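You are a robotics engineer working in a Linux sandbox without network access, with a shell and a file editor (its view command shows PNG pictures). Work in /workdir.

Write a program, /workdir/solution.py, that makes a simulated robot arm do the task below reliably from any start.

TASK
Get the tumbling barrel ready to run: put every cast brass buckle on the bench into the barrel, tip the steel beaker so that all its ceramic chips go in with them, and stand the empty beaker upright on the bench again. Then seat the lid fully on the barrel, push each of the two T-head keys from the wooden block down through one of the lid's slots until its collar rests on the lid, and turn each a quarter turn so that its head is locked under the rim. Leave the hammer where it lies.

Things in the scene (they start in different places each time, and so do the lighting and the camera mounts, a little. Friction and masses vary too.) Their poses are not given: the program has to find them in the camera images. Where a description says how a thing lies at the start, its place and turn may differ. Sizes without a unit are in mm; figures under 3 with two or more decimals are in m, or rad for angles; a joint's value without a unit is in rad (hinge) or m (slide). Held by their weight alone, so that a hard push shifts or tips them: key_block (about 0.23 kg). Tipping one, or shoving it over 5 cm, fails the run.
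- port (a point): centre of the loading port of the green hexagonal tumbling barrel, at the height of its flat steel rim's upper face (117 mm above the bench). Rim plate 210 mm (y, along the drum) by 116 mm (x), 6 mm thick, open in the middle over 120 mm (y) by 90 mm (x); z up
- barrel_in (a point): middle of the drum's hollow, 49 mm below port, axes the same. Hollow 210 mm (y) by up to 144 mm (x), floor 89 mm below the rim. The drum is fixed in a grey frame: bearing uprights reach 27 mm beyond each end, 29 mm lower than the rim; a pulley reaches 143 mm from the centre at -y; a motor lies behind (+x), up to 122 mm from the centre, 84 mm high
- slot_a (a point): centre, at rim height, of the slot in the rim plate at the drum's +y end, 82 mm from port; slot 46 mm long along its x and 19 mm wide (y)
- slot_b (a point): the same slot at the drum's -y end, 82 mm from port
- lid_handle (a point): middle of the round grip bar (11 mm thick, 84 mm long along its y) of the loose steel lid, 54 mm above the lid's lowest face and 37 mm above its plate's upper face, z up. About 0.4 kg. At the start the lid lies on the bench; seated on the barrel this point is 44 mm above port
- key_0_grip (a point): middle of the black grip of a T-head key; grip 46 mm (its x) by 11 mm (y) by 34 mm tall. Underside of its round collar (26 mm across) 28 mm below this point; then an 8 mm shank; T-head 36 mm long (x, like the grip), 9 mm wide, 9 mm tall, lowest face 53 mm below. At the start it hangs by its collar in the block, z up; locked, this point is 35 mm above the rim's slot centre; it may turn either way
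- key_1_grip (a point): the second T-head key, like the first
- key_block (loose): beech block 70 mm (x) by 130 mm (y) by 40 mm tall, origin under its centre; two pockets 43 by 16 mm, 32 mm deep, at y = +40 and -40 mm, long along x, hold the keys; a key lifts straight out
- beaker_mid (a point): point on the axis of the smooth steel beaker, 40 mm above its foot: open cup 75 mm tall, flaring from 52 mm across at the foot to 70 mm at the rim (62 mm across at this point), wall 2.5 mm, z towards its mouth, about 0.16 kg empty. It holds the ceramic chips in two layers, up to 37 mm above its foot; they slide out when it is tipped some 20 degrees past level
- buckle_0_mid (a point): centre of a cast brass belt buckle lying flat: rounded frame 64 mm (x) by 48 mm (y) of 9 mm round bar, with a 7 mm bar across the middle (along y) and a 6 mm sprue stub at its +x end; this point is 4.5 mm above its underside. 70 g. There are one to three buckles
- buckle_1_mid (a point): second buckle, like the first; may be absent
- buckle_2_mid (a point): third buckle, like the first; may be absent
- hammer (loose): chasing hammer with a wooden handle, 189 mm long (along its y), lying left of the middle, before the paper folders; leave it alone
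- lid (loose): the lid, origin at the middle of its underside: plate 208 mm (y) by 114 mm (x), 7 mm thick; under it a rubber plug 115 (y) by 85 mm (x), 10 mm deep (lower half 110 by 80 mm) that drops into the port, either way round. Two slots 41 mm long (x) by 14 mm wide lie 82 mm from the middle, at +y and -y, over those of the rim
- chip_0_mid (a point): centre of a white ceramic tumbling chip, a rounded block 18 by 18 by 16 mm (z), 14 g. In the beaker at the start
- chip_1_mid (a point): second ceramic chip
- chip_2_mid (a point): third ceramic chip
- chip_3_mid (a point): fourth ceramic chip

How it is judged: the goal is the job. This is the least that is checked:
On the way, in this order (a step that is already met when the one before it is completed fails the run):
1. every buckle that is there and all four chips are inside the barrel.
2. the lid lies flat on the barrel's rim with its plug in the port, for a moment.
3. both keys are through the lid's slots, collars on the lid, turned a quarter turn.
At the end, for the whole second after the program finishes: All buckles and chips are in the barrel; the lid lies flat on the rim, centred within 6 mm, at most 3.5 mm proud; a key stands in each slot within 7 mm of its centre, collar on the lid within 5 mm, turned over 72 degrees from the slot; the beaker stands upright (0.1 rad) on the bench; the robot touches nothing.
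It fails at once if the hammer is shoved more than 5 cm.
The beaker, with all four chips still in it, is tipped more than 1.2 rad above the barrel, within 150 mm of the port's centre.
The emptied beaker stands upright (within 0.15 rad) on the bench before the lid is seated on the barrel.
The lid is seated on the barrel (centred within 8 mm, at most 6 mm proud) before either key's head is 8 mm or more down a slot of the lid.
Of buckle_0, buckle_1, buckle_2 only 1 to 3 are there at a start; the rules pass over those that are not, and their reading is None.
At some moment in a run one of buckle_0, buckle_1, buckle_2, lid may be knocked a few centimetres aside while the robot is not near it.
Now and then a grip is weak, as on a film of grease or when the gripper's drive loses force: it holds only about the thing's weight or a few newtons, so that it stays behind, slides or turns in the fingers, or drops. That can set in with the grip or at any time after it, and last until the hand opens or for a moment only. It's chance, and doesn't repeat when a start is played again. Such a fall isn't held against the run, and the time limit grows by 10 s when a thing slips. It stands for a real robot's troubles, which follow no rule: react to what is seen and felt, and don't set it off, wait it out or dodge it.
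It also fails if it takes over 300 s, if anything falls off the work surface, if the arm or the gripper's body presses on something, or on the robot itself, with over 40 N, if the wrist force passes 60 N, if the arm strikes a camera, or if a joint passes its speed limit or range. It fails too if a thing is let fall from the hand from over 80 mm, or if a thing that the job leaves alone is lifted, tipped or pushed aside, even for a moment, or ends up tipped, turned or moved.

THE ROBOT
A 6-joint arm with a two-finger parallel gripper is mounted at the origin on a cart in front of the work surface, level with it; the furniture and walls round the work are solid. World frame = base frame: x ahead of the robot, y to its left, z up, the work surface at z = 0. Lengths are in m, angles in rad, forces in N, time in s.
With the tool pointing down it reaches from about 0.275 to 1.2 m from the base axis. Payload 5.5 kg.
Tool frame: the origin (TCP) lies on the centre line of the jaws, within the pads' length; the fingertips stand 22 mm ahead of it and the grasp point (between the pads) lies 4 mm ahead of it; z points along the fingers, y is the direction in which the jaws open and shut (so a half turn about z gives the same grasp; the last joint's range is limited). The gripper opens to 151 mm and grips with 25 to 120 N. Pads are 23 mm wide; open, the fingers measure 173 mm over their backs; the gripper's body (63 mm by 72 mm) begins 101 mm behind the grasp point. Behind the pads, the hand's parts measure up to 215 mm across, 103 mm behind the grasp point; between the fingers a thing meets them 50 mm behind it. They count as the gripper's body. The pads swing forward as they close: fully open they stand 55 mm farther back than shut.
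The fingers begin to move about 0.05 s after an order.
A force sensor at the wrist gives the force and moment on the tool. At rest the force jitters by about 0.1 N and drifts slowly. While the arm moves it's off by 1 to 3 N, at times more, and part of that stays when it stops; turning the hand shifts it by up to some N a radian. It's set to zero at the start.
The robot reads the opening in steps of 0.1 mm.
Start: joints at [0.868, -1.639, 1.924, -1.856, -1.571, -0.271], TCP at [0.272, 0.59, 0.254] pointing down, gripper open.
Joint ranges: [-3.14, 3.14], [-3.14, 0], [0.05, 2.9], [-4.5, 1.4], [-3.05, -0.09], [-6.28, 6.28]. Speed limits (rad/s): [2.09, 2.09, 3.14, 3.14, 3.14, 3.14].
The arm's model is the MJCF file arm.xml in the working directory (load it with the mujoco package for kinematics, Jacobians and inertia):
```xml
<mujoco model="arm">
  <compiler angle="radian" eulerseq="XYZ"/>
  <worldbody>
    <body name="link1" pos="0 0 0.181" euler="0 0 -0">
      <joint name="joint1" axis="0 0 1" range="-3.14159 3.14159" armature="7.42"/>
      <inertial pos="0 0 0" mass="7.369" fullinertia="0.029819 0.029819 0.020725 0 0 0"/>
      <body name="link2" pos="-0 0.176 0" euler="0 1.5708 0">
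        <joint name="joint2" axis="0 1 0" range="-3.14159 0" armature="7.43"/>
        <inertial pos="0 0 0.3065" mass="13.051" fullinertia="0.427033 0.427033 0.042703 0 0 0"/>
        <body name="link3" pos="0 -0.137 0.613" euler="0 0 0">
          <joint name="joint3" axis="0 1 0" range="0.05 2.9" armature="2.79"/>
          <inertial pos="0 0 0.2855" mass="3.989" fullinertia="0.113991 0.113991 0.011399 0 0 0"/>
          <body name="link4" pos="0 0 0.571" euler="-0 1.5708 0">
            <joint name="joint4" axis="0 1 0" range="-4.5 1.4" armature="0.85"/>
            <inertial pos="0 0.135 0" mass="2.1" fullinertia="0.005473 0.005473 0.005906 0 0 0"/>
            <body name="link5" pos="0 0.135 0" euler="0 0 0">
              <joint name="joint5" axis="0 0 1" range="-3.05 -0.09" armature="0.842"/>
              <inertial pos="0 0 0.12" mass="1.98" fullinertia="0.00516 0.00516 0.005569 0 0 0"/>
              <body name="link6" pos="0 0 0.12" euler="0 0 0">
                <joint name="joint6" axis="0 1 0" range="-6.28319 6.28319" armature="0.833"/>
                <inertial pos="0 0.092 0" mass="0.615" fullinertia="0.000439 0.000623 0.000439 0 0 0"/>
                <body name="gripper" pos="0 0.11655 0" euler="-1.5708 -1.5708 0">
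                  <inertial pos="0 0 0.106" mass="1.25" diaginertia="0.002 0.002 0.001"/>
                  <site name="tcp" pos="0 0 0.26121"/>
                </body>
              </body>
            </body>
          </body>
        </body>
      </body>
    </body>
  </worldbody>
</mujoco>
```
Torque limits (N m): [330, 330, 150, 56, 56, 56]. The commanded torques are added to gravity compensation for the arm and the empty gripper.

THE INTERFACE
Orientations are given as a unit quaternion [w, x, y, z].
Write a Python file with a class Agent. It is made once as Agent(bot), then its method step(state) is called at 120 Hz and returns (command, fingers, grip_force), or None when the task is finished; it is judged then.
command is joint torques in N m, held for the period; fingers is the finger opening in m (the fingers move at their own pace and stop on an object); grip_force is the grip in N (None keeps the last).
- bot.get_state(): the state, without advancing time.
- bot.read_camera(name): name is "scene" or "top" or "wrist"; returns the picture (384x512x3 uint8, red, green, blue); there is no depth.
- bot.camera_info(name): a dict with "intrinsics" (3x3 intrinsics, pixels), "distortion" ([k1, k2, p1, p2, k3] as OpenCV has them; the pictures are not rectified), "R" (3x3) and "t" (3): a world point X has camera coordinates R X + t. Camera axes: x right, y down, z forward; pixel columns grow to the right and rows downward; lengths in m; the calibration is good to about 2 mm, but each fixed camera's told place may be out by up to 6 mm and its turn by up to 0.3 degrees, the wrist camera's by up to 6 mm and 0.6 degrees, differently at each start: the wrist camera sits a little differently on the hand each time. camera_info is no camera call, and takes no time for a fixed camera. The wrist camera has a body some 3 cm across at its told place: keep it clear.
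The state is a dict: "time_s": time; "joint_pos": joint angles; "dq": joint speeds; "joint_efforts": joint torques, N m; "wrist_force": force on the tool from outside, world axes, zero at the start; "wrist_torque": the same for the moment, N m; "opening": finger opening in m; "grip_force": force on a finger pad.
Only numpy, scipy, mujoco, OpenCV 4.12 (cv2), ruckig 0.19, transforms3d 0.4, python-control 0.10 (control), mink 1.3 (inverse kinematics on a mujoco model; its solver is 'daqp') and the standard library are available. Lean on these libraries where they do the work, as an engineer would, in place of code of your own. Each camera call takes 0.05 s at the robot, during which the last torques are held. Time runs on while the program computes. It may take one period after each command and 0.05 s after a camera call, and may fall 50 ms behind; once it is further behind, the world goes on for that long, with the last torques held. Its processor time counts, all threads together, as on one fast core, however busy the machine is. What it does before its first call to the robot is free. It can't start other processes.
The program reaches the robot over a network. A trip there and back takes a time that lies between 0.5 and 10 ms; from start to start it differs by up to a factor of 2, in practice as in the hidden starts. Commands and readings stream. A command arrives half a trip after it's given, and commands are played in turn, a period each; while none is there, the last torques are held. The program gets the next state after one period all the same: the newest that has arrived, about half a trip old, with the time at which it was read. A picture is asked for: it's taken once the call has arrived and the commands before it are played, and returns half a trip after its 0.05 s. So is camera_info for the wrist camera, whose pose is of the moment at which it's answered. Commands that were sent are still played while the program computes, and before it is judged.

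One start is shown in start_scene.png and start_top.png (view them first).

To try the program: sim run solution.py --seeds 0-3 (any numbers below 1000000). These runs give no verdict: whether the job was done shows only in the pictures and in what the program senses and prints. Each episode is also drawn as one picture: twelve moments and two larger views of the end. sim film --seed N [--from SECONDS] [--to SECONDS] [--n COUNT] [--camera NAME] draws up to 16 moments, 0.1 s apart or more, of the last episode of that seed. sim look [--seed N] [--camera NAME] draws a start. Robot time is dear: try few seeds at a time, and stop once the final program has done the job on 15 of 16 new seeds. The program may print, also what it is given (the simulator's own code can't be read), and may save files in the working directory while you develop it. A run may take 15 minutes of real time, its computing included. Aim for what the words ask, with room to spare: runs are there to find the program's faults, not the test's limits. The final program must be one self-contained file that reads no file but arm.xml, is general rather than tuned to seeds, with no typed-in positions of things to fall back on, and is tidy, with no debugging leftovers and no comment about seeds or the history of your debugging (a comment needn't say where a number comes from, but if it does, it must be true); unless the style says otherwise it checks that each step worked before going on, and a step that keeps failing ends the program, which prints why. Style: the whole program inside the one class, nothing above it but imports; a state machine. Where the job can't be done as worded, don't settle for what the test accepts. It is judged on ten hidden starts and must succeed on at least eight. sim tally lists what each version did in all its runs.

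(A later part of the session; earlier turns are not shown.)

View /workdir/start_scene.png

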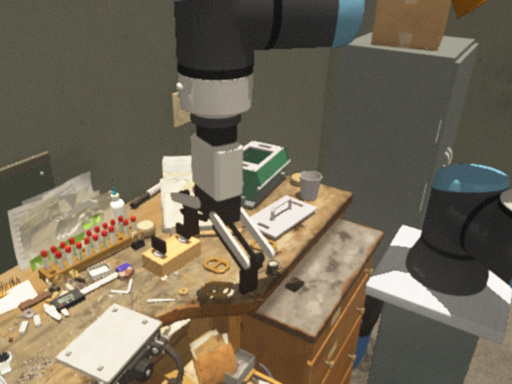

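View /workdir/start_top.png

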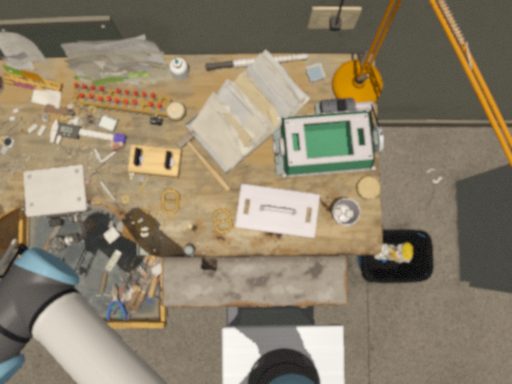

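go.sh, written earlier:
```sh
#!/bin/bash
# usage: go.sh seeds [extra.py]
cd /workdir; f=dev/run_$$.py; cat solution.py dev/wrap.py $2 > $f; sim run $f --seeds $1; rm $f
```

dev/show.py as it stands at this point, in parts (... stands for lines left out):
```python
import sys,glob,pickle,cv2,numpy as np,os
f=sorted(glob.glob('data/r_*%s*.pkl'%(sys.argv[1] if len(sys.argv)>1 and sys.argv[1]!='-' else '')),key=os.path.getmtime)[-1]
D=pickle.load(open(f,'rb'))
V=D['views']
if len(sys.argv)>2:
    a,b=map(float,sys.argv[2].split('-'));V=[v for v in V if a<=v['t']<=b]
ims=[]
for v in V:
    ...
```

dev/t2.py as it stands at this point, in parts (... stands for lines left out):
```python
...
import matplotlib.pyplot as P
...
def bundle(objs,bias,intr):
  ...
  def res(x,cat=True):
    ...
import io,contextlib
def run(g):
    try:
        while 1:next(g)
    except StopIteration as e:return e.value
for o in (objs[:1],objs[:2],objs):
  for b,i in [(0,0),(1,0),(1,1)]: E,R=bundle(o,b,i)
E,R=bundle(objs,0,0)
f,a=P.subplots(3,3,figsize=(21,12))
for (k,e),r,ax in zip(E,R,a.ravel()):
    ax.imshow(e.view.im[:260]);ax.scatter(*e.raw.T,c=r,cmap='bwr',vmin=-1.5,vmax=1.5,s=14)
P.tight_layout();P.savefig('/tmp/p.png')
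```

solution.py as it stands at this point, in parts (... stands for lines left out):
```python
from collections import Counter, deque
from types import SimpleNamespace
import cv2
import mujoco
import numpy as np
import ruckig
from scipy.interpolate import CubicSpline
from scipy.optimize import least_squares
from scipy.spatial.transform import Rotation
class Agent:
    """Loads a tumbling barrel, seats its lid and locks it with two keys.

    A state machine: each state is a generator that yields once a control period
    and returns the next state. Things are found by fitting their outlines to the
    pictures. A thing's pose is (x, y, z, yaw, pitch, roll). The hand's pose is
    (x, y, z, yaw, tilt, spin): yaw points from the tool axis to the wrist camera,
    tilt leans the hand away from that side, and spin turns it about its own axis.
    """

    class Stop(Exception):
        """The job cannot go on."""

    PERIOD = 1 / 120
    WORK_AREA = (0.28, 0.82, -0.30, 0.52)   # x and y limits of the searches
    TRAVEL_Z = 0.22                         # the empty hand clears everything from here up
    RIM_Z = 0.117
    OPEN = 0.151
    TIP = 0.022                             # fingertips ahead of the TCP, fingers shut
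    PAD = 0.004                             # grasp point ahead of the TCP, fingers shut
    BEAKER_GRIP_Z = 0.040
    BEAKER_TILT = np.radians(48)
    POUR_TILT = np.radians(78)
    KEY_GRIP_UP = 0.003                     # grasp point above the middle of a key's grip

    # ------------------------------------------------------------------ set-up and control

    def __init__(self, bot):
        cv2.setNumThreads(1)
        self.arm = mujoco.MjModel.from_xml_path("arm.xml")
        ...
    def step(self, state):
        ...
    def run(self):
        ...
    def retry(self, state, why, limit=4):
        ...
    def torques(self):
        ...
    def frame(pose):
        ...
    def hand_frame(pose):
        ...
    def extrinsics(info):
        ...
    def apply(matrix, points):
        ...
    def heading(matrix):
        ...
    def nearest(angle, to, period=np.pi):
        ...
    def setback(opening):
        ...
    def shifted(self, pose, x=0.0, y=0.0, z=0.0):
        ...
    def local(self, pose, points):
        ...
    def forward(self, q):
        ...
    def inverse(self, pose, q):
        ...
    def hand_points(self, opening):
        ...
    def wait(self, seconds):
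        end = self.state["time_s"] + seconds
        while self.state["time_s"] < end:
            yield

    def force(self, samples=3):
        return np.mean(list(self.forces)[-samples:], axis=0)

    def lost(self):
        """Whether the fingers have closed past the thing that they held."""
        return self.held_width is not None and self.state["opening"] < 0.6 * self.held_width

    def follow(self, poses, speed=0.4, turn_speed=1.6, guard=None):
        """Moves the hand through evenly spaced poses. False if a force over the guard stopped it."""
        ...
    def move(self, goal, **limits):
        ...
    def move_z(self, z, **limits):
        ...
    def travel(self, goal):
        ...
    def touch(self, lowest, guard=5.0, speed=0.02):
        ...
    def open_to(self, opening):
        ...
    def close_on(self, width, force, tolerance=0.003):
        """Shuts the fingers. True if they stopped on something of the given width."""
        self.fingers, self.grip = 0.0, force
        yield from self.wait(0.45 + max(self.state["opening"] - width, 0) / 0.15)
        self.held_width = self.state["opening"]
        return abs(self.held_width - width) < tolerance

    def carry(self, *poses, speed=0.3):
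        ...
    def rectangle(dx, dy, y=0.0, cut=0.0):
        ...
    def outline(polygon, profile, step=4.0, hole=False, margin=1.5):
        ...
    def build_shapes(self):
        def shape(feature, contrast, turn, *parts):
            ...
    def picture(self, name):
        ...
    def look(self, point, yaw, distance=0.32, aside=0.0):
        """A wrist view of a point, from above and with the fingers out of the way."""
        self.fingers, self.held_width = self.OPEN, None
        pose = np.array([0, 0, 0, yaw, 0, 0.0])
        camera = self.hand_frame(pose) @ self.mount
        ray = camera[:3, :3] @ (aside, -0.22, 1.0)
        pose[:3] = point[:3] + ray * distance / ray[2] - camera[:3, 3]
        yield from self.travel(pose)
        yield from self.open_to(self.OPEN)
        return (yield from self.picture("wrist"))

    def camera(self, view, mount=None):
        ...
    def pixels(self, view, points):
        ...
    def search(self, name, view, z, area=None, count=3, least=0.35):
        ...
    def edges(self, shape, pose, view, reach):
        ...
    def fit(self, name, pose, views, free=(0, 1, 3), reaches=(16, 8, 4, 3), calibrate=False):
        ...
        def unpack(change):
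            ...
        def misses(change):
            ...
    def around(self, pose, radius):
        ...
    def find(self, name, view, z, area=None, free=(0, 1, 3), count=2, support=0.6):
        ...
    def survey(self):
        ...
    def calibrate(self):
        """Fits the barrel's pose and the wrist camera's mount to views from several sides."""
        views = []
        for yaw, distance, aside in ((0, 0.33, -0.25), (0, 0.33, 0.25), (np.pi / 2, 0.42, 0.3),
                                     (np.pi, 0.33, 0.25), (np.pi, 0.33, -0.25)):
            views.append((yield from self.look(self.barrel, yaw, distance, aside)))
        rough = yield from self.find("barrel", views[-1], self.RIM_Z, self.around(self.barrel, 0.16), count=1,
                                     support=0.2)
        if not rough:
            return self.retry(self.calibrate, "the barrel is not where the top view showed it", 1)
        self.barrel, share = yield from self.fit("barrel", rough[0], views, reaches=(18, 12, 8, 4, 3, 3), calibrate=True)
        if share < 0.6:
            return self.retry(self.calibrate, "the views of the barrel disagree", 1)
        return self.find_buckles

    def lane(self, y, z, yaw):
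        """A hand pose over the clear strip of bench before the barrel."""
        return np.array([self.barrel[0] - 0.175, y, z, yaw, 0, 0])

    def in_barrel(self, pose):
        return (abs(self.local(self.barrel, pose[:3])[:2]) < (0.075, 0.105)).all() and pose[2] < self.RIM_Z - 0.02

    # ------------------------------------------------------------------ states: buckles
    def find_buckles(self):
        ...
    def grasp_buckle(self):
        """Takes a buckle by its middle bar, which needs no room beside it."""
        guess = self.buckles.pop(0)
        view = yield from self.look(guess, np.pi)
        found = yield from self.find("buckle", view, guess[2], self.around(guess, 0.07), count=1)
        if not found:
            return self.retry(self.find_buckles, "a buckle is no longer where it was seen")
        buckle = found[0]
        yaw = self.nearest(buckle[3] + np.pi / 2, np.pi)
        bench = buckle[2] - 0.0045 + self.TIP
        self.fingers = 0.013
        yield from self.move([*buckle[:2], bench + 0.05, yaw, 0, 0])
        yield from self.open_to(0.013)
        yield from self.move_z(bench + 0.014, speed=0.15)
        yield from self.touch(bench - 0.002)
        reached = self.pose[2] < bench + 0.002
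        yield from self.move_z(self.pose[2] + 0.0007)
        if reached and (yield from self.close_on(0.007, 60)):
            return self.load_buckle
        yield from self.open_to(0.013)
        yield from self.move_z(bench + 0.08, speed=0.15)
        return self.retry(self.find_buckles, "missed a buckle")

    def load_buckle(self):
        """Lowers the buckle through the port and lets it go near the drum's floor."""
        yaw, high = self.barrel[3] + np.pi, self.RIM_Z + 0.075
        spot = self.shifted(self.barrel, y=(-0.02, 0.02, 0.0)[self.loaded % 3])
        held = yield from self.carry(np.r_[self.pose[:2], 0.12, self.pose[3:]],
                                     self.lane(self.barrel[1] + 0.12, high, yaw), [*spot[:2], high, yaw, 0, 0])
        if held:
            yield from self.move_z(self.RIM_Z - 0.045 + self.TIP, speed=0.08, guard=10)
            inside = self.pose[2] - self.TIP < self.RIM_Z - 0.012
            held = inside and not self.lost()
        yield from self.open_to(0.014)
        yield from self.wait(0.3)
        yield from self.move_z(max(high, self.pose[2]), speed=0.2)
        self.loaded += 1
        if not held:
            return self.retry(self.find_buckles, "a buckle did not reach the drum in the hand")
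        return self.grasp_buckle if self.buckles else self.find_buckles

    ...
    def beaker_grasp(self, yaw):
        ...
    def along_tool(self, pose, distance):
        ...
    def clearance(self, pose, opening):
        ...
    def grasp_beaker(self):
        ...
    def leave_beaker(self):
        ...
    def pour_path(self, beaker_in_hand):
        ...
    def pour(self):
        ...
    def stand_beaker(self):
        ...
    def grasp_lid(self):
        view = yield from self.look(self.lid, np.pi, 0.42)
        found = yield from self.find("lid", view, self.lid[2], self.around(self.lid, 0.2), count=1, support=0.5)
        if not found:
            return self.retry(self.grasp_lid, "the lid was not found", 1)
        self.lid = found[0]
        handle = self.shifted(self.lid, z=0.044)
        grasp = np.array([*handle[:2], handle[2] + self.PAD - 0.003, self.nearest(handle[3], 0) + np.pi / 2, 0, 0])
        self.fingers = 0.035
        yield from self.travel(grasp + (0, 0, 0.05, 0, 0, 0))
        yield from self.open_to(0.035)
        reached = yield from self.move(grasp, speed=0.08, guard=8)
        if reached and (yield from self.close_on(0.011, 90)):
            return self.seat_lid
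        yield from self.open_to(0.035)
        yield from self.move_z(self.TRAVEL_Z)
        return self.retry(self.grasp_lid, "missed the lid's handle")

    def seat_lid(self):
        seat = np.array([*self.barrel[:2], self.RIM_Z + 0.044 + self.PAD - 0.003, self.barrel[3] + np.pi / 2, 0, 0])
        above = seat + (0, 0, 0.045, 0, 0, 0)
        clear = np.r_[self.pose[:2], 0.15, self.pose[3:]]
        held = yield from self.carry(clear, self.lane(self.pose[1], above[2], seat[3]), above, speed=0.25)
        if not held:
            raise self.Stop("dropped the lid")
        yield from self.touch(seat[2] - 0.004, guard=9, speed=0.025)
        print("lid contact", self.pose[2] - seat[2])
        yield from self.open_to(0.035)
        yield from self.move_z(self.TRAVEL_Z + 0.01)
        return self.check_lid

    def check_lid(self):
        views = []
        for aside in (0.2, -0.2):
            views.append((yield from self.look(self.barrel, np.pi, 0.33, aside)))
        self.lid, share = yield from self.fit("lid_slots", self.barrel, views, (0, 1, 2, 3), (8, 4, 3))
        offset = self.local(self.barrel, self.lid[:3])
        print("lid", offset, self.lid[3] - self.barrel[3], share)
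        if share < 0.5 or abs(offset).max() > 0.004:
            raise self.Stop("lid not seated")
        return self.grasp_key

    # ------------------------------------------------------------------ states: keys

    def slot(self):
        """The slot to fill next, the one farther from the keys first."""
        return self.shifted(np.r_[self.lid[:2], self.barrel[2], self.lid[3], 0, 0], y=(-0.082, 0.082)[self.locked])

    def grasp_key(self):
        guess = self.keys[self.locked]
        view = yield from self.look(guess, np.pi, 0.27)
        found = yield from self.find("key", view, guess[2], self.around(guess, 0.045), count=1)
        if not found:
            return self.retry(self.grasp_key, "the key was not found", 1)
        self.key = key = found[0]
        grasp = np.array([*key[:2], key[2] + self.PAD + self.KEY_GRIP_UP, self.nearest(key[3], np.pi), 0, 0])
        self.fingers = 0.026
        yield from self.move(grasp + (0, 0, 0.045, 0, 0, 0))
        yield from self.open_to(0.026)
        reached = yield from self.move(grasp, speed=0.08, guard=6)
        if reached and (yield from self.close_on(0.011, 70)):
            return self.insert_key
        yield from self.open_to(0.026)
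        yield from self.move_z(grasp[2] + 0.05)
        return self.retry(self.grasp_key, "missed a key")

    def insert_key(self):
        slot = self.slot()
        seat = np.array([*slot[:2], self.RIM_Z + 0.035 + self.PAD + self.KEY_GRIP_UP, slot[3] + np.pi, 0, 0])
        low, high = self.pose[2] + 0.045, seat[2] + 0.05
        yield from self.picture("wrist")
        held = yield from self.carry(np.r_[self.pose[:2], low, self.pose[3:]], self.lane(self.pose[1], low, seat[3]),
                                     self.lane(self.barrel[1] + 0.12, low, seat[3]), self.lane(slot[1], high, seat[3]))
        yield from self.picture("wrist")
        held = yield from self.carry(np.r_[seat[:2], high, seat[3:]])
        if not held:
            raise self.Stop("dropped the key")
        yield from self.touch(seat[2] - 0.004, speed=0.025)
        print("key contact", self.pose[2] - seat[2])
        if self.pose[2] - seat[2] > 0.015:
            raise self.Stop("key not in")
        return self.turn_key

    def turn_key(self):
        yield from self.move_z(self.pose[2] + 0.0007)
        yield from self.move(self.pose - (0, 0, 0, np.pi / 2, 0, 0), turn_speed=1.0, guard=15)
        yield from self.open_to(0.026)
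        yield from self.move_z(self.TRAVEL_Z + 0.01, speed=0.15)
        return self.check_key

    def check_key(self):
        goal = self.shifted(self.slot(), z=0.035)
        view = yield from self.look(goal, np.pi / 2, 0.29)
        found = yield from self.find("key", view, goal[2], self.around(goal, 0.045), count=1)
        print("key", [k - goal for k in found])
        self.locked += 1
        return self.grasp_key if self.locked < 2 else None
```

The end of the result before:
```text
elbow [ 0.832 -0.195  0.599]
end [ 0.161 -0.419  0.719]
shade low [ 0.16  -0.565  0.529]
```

```bash
cd /workdir; cat > dev/clr.py <<'E'
import sys;sys.path.insert(0,'/workdir')
import numpy as np,mujoco
from solution import Agent
A=Agent.__new__(Agent);A.arm=mujoco.MjModel.from_xml_path('/workdir/arm.xml');A.data=mujoco.MjData(A.arm)
lamp=np.r_[np.linspace([.832,-.195,.599],[.161,-.419,.719],120),np.linspace([.832,-.195,.599],[.80,-.17,.03],60)]
def lampgap(q):
    A.forward(q);d=A.data;o=[]
    # flat-ended cylinders: body, from, to, radius
    for b,a,c,r in [('link6',(0,-.062,0),(0,.12,0),.048),('link5',(0,0,-.062),(0,0,.12),.048),('link4',(0,-.062,0),(0,.135,0),.055),('link3',(0,0,0),(0,0,.571),.045),('link3',(0,-.06,0),(0,.2,0),.068)]:
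        P=(lamp-d.body(b).xpos)@d.body(b).xmat.reshape(3,3);a=np.array(a);u=np.array(c)-a;L=np.linalg.norm(u);u/=L
        s=(P-a)@u;rad=np.linalg.norm(P-a-np.outer(s,u),axis=1)
        o.append(np.hypot(np.maximum(rad-r,0),np.maximum(np.maximum(-s,s-L),0)).min()-.012)
    return np.array(o)
q0=np.array([0,-1.6,1.9,-1.85,-1.57,0])
def gap(p):
    q=q0.copy();q[5]=-p[3];return (lampgap(A.inverse(np.array(p,float),q))*1e3).round()
if __name__=='__main__':
    pi=np.pi
    for x in (.4,.5,.57,.62,.67,.72):
        y=-.195+.335*(x-.832)+.125
        print(x,round(y,3),[gap([x,y,z,0,0,0]).min() for z in (.18,.22,.26,.3,.34,.38)])
    for y in (-.2,-.225):
      for yaw,t in [(pi,0),(pi,.26),(pi,.35),(pi*.75,.26),(pi/2,.26)]:
        print(y,round(yaw,2),t,[gap([.64,y,z,yaw,t,0]).min() for z in (.16,.19,.21,.23)])
E
python dev/clr.py
```

```text
0.4 -0.215 [np.float64(73.0), np.float64(59.0), np.float64(58.0), np.float64(58.0), np.float64(58.0), np.float64(58.0)]
0.5 -0.181 [np.float64(65.0), np.float64(58.0), np.float64(58.0), np.float64(55.0), np.float64(58.0), np.float64(58.0)]
0.57 -0.158 [np.float64(61.0), np.float64(56.0), np.float64(38.0), np.float64(33.0), np.float64(41.0), np.float64(58.0)]
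0.62 -0.141 [np.float64(59.0), np.float64(39.0), np.float64(23.0), np.float64(21.0), np.float64(33.0), np.float64(56.0)]
0.67 -0.124 [np.float64(52.0), np.float64(24.0), np.float64(10.0), np.float64(12.0), np.float64(28.0), np.float64(55.0)]
0.72 -0.108 [np.float64(38.0), np.float64(11.0), np.float64(-0.0), np.float64(6.0), np.float64(26.0), np.float64(56.0)]
-0.2 3.14 0 [np.float64(17.0), np.float64(-4.0), np.float64(-4.0), np.float64(-4.0)]
-0.2 3.14 0.26 [np.float64(58.0), np.float64(40.0), np.float64(33.0), np.float64(31.0)]
-0.2 3.14 0.35 [np.float64(78.0), np.float64(58.0), np.float64(49.0), np.float64(44.0)]
-0.2 2.36 0.26 [np.float64(106.0), np.float64(98.0), np.float64(94.0), np.float64(85.0)]
-0.2 1.57 0.26 [np.float64(107.0), np.float64(84.0), np.float64(70.0), np.float64(58.0)]
-0.225 3.14 0 [np.float64(13.0), np.float64(-12.0), np.float64(-12.0), np.float64(-12.0)]
-0.225 3.14 0.26 [np.float64(46.0), np.float64(22.0), np.float64(10.0), np.float64(7.0)]
-0.225 3.14 0.35 [np.float64(64.0), np.float64(41.0), np.float64(28.0), np.float64(21.0)]
-0.225 2.36 0.26 [np.float64(85.0), np.float64(76.0), np.float64(71.0), np.float64(66.0)]
-0.225 1.57 0.26 [np.float64(85.0), np.float64(76.0), np.float64(60.0), np.float64(46.0)]
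```

```bash
cd /workdir; python - <<'E'
s=open('solution.py').read()
def R(a,b):
    global s
    assert s.count(a)==1,a
    s=s.replace(a,b)
R("tilt leans the hand away from that side","tilt leans the hand towards that side")
R("""    KEY_GRIP_UP =""","""    KEY_TILT = 0.3                          # keeps the wrist from under the lamp's arm
    KEY_GRIP_UP =""")
R("""- camera[:3, 3]
""","""- camera[:3, 3]
        pose[1] = max(pose[1], 0.5 * pose[0] - 0.415)   # a lamp's arm overhangs the bench beyond this line
""")
R("""((0, 0.33, -0.25), (0, 0.33, 0.25), (np.pi / 2, 0.42, 0.3),
                                     (np.pi, 0.33, 0.25), (np.pi, 0.33, -0.25)):""","""((0, 0.33, 0.35), (0, 0.33, 0.0), (np.pi / 2, 0.42, -0.25),
                                     (np.pi / 2, 0.42, 0.3), (np.pi, 0.36, -0.3)):""")
R("""rough = yield from self.find("barrel", views[-1]""","""rough = yield from self.find("barrel", views[1]""")
R("y=(-0.02, 0.02, 0.0)[","y=(0.02, -0.015, 0.005)[")
R("""        for aside in (0.2, -0.2):
            views.append((yield from self.look(self.barrel, np.pi, 0.33, aside)))""","""        for aside in (0.0, 0.3):
            views.append((yield from self.look(self.barrel, 0.0, 0.32, aside)))""")
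R("""        grasp = np.array([*key[:2], key[2] + self.PAD + self.KEY_GRIP_UP, self.nearest(key[3], np.pi), 0, 0])
""","""        grasp = self.key_grasp(key, self.nearest(key[3], np.pi))
""")
R("""    def grasp_key(self):""","""    def key_grasp(self, key, yaw):
        return self.along_tool([*key[:2], key[2] + self.KEY_GRIP_UP, yaw, self.KEY_TILT, 0], -self.PAD)

    def grasp_key(self):""")
R("""        seat = np.array([*slot[:2], self.RIM_Z + 0.035 + self.PAD + self.KEY_GRIP_UP, slot[3] + np.pi, 0, 0])
        low, high = self.pose[2] + 0.045, seat[2] + 0.05
""","""        seat = self.key_grasp(self.shifted(slot, z=0.035), slot[3] + np.pi)
        low, high = self.pose[2] + 0.045, seat[2] + 0.036
""")
R("""self.lane(self.pose[1], low, seat[3]),
                                     self.lane(self.barrel[1] + 0.12, low, seat[3]), self.lane(slot[1], high, seat[3]))""","""self.lane(self.pose[1], low, seat),
                                     self.lane(self.barrel[1] + 0.12, low, seat), self.lane(slot[1], high, seat))""")
R("""        yield from self.move(self.pose - (0, 0, 0, np.pi / 2, 0, 0), turn_speed=1.0, guard=15)""","""        pivot = self.along_tool(self.pose, self.PAD)
        path = [self.along_tool(pivot - (0, 0, 0, a, 0, 0), -self.PAD) for a in np.linspace(0, np.pi / 2, 15)]
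        yield from self.follow(np.array(path), turn_speed=1.0, guard=15)""")
R("view = yield from self.look(goal, np.pi / 2, 0.29)","view = yield from self.look(goal, 0.0, 0.29)")
R("""    def lane(self, y, z, yaw):
        \"\"\"A hand pose over the clear strip of bench before the barrel.\"\"\"
        return np.array([self.barrel[0] - 0.175, y, z, yaw, 0, 0])""","""    def lane(self, y, z, like):
        \"\"\"A hand pose over the clear strip of bench before the barrel, turned like another.\"\"\"
        return np.r_[self.barrel[0] - 0.175, y, z, like[3:]]""")
R("""        held = yield from self.carry(np.r_[self.pose[:2], 0.12, self.pose[3:]],
                                     self.lane(self.barrel[1] + 0.12, high, yaw), [*spot[:2], high, yaw, 0, 0])""","""        above = np.array([*spot[:2], high, yaw, 0, 0])
        held = yield from self.carry(np.r_[self.pose[:2], 0.12, self.pose[3:]],
                                     self.lane(self.barrel[1] + 0.12, high, above), above)""")
R("self.lane(self.pose[1], above[2], seat[3])","self.lane(self.pose[1], above[2], seat)")
open('solution.py','w').write(s)
E
python - <<'E'
import sys;sys.path.insert(0,'/workdir/dev')
from clr import *
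for x in (.4,.5,.57,.62,.67,.72): print(x,[float(gap([x,.5*x-.415,z,0,0,0]).min()) for z in (.18,.22,.26,.3,.34,.38)])
for p in ([.64,-.14,.23],[.64,-.155,.192],[.625,-.12,.23]): print(gap(p+[0,0,0]))
E
time dev/go.sh 4; python dev/show.py
```

View /tmp/m.png

```text
0.4 [73.0, 59.0, 58.0, 58.0, 58.0, 58.0]
0.5 [79.0, 74.0, 73.0, 66.0, 69.0, 74.0]
0.57 [86.0, 70.0, 55.0, 51.0, 59.0, 76.0]
0.62 [81.0, 58.0, 46.0, 46.0, 56.0, 76.0]
0.67 [70.0, 50.0, 40.0, 43.0, 56.0, 78.0]
0.72 [61.0, 43.0, 37.0, 43.0, 58.0, 82.0]
[ 53.  70.  25.  68. 399.]
[ 39.  68.  44.  75. 385.]
[ 77.  93.  43.  87. 413.]
seed 4: ran (75.33 s)
  peaks (forces smoothed over 0.04 s; joint_speed as a share of its limit): {'wrist_N': 16.08, 'joint_speed': 0.51}
  printed:
       14.0 fit barrel [ 0.6221 -0.1128  0.117   0.0668  0.      0.    ] 0.57
       14.2 fit barrel [ 0.6226 -0.1141  0.117   0.0612  0.      0.    ] 0.83
       15.9 fit buckle [0.4717 0.286  0.0045 0.1504 0.     0.    ] 0.99
       16.0 fit buckle [0.4175 0.2092 0.0045 0.5314 0.     0.    ] 0.99
       18.1 fit buckle [0.4121 0.3625 0.0045 0.7248 0.     0.    ] 0.99
       18.2 fit buckle [0.4718 0.2854 0.0045 0.1482 0.     0.    ] 0.99
       18.3 fit buckle [0.4176 0.2087 0.0045 0.536  0.     0.    ] 0.99
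       20.3 fit buckle [0.4719 0.2849 0.0045 0.1461 0.     0.    ] 0.99
    24.7 s: missed a buckle; going to find_buckles
       28.2 fit buckle [0.4718 0.2861 0.0045 0.1536 0.     0.    ] 0.99
       28.3 fit buckle [0.4175 0.2092 0.0045 0.5348 0.     0.    ] 0.99
       30.3 fit buckle [0.4121 0.3625 0.0045 0.7232 0.     0.    ] 0.99
       30.4 fit buckle [0.4718 0.2855 0.0045 0.148  0.     0.    ] 0.99
       30.5 fit buckle [0.4176 0.2087 0.0045 0.5315 0.     0.    ] 0.99
       32.6 fit buckle [0.4719 0.2849 0.0045 0.1446 0.     0.    ] 0.99
    37.0 s: missed a buckle; going to find_buckles
       40.4 fit buckle [0.4718 0.2861 0.0045 0.1511 0.     0.    ] 0.99
       40.5 fit buckle [0.4175 0.2091 0.0045 0.5325 0.     0.    ] 0.99
       42.6 fit buckle [0.4121 0.3625 0.0045 0.7246 0.     0.    ] 0.99
       42.7 fit buckle [0.4719 0.2854 0.0045 0.1497 0.     0.    ] 0.99
       42.8 fit buckle [0.4176 0.2087 0.0045 0.5355 0.     0.    ] 0.99
       44.9 fit buckle [0.472  0.2849 0.0045 0.1456 0.     0.    ] 0.99
    49.2 s: missed a buckle; going to find_buckles
       52.7 fit buckle [0.4719 0.286  0.0045 0.1508 0.     0.    ] 0.99
       52.8 fit buckle [0.4175 0.2091 0.0045 0.5311 0.     0.    ] 0.99
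       54.8 fit buckle [0.4121 0.3625 0.0045 0.7237 0.     0.    ] 0.99
       54.9 fit buckle [0.4719 0.2854 0.0045 0.1485 0.     0.    ] 0.99
       55.0 fit buckle [0.4176 0.2087 0.0045 0.5327 0.     0.    ] 0.99
       57.1 fit buckle [0.472  0.2849 0.0045 0.1454 0.     0.    ] 0.99
    61.5 s: missed a buckle; going to find_buckles
       65.0 fit buckle [0.4719 0.286  0.0045 0.1513 0.     0.    ] 0.99
       65.0 fit buckle [0.4175 0.2092 0.0045 0.532  0.     0.    ] 0.99
       67.1 fit buckle [0.4121 0.3625 0.0045 0.7225 0.     0.    ] 0.99
       67.2 fit buckle [0.4719 0.2854 0.0045 0.1468 0.     0.    ] 0.99
       67.3 fit buckle [0.4176 0.2087 0.0045 0.5324 0.     0.    ] 0.99
       69.4 fit buckle [0.472  0.285  0.0045 0.1467 0.     0.    ] 0.99
    STOPPED in grasp_buckle missed a buckle (5 times)
    id 083152_8328 survey@0 calibrate@4 find_buckles@14 grasp_buckle@18 find_buckles@25 grasp_buckle@31 find_buckles@37 grasp_buckle@43 find_buckles@49 grasp_buckle@55 find_buckles@62 grasp_buckle@67
seed 4 drawn, picture: /workdir/pics/film_5_4.png
1 run
data/r_083152_8328.pkl

real	1m48.837s
user	0m0.030s
sys	0m0.004s
```

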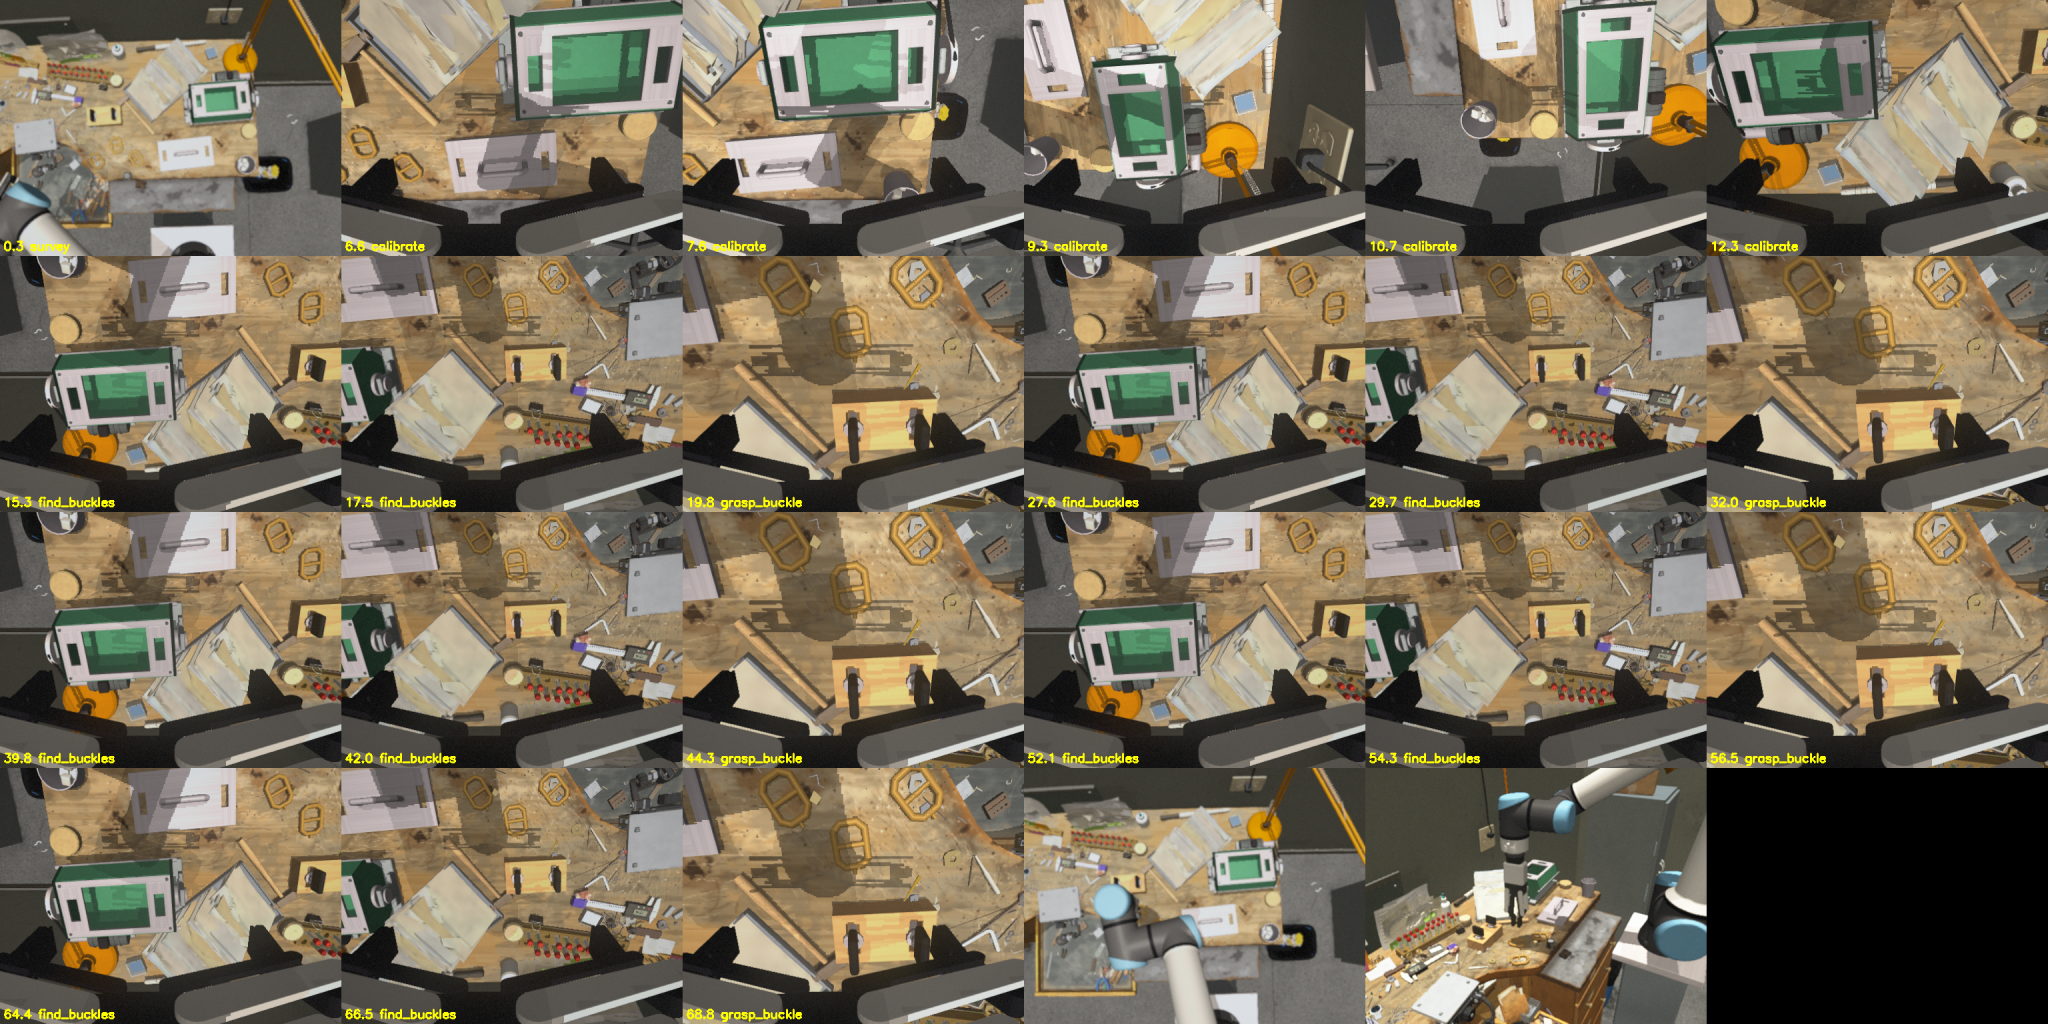

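```bash
cd /workdir; cat > dev/log.py <<'E'
import sys,glob,pickle,numpy as np,os
import matplotlib.pyplot as P
f=sorted(glob.glob('data/r_*%s*.pkl'%(sys.argv[1] if sys.argv[1]!='-' else '')),key=os.path.getmtime)[-1]
D=pickle.load(open(f,'rb'));L=D['log']
if len(sys.argv)>2:
    a,b=map(float,sys.argv[2].split('-'));L=L[(L[:,0]>a)&(L[:,0]<b)]
t=L[:,0];f,a=P.subplots(6,1,figsize=(18,12),sharex=True)
a[0].plot(t,L[:,1]*1e3);a[1].plot(t,L[:,[2,4]]);a[2].plot(t,L[:,5:8]);a[3].plot(t,L[:,8:11]);a[4].plot(t,L[:,13]*1e3);a[5].plot(t,L[:,17:23]*1e3)
for x in a:x.grid()
for e,n in D['ev']:
    if t[0]<=e<=t[-1]:a[0].text(e,100,n,rotation=90)
P.tight_layout();P.savefig('/tmp/p.png',dpi=90)
print('max dt',np.diff(D['log'][:,0]).max())
E
python dev/log.py - 22-24.7
```

View /tmp/p.png

```text
max dt 0.06670000000000087
```

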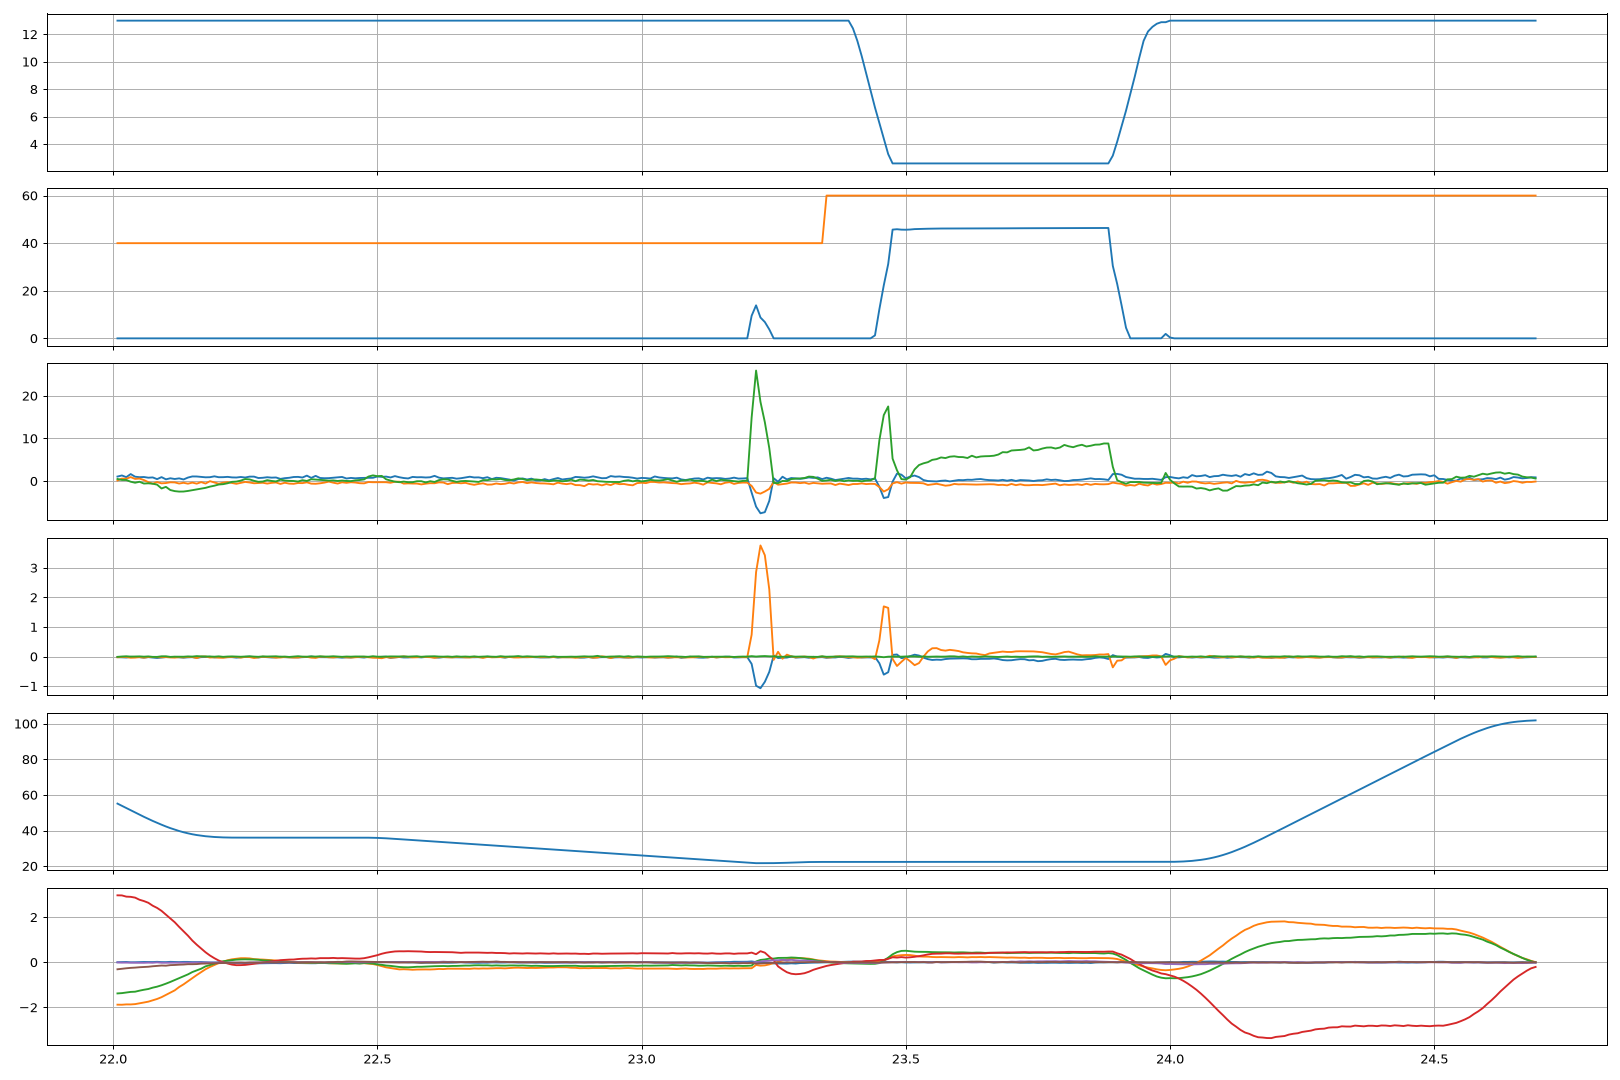

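```bash
cd /workdir; python - <<'E'
s=open('solution.py').read()
def R(a,b):
    global s
    assert s.count(a)==1,a
    s=s.replace(a,b)
R("""        self.held_width = self.state["opening"]
        return abs(self.held_width - width) < tolerance""","""        self.held_width = self.width()
        print("closed", self.state["opening"], self.state["grip_force"], self.held_width)
        return abs(self.held_width - width) < tolerance""")
R("""    def lost(self):""","""    def width(self):
        \"\"\"The width of what the fingers hold: they give by about 0.1 mm a newton.\"\"\"
        return self.state["opening"] + 1e-4 * self.state["grip_force"]

    def lost(self):""")
R("""self.state["opening"] < 0.6 * self.held_width""","""self.width() < 0.6 * self.held_width""")
R("""        yield from self.touch(bench - 0.002)
        reached = self.pose[2] < bench + 0.002
        yield from self.move_z(self.pose[2] + 0.0007)
        if reached and (yield from self.close_on(0.007, 60)):""","""        blocked = yield from self.touch(bench + 0.0005)
        if (not blocked or self.pose[2] < bench + 0.002) and (yield from self.close_on(0.007, 35)):""")
R("""(np.pi / 2, 0.42, -0.25),
                                     (np.pi / 2, 0.42, 0.3)""","""(np.pi / 2, 0.42, 0.0),
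                                     (np.pi / 2, 0.42, 0.3)""")
R("close_on(0.011, 90)","close_on(0.011, 70)")
R("""close_on(0.011, 70)):
            return self.insert_key""","""close_on(0.011, 50)):
            return self.insert_key""")
open('solution.py','w').write(s)
E
time dev/go.sh 4; python dev/show.py - 14-300; python dev/log.py -
```

View /tmp/m.png

View /tmp/p.png

```text
seed 4: ran (116.42 s)
  peaks (forces smoothed over 0.04 s; joint_speed as a share of its limit): {'wrist_N': 8.95, 'joint_speed': 0.62}
  printed:
       13.8 fit barrel [ 0.6221 -0.1128  0.117   0.0668  0.      0.    ] 0.57
       14.0 fit barrel [ 0.6226 -0.1141  0.117   0.0616  0.      0.    ] 0.85
       15.7 fit buckle [0.4716 0.286  0.0045 0.1482 0.     0.    ] 0.99
       15.8 fit buckle [0.4174 0.2091 0.0045 0.5323 0.     0.    ] 0.99
       17.9 fit buckle [0.412  0.3625 0.0045 0.724  0.     0.    ] 0.99
       18.0 fit buckle [0.4717 0.2854 0.0045 0.1486 0.     0.    ] 0.99
       18.1 fit buckle [0.4175 0.2087 0.0045 0.5335 0.     0.    ] 0.99
       20.1 fit buckle [0.4719 0.2849 0.0045 0.1455 0.     0.    ] 0.99
    closed 0.002712 34.99652277678251 0.006211652277678252
       33.0 fit buckle [0.4178 0.2082 0.0045 0.5338 0.     0.    ] 0.99
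    closed 0.002712 35.002038069069386 0.006212203806906938
       45.7 fit buckle [0.4123 0.362  0.0045 0.7234 0.     0.    ] 0.99
    closed 0.002712 34.98507063835859 0.006210507063835859
       57.0 fit buckle [ 0.6353 -0.147   0.0045  1.5097  0.      0.    ] 0.58
       57.1 fit buckle [ 0.6332 -0.097   0.0045 -1.3982  0.      0.    ] 0.54
       64.3 fit lid [0.4314 0.0156 0.01   0.0846 0.     0.    ] 1.00
       66.0 fit beaker [ 0.3816 -0.2049  0.      0.      0.      0.    ] 1.00
    closed 0.06576599999999999 47.83859249276247 0.07054985924927624
    71.9 s: missed the beaker; going to grasp_beaker
       75.0 fit lid [0.4314 0.0156 0.01   0.0845 0.     0.    ] 1.00
       76.7 fit beaker [ 0.382 -0.205  0.     0.     0.     0.   ] 1.00
    closed 0.06576599999999999 47.49267385247549 0.07051526738524753
    82.7 s: missed the beaker; going to grasp_beaker
       85.8 fit lid [0.4314 0.0156 0.01   0.0846 0.     0.    ] 1.00
       87.4 fit beaker [ 0.3823 -0.205   0.      0.      0.      0.    ] 1.00
    closed 0.06576599999999999 47.50110200417225 0.07051611020041722
    93.4 s: missed the beaker; going to grasp_beaker
       96.5 fit lid [0.4314 0.0156 0.01   0.0845 0.     0.    ] 1.00
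       98.2 fit beaker [ 0.3826 -0.205   0.      0.      0.      0.    ] 1.00
    closed 0.065653 47.58549999005021 0.07041154999900502
    104.1 s: missed the beaker; going to grasp_beaker
       107.2 fit lid [0.4314 0.0156 0.01   0.0844 0.     0.    ] 1.00
       108.9 fit beaker [ 0.3829 -0.205   0.      0.      0.      0.    ] 1.00
    closed 0.065653 47.63056701093774 0.07041605670109377
    STOPPED in grasp_beaker missed the beaker (5 times)
    id 083407_8328 survey@0 calibrate@4 find_buckles@14 grasp_buckle@18 load_buckle@24 grasp_buckle@30 load_buckle@36 grasp_buckle@42 load_buckle@49 find_buckles@55 grasp_beaker@59 grasp_beaker@72 grasp_beaker@83 grasp_beaker@93 grasp_beaker@104
seed 4 drawn, picture: /workdir/pics/film_6_4.png
1 run
data/r_083407_8328.pkl
max dt 0.06670000000000087

real	2m51.808s
user	0m0.034s
sys	0m0.004s
```

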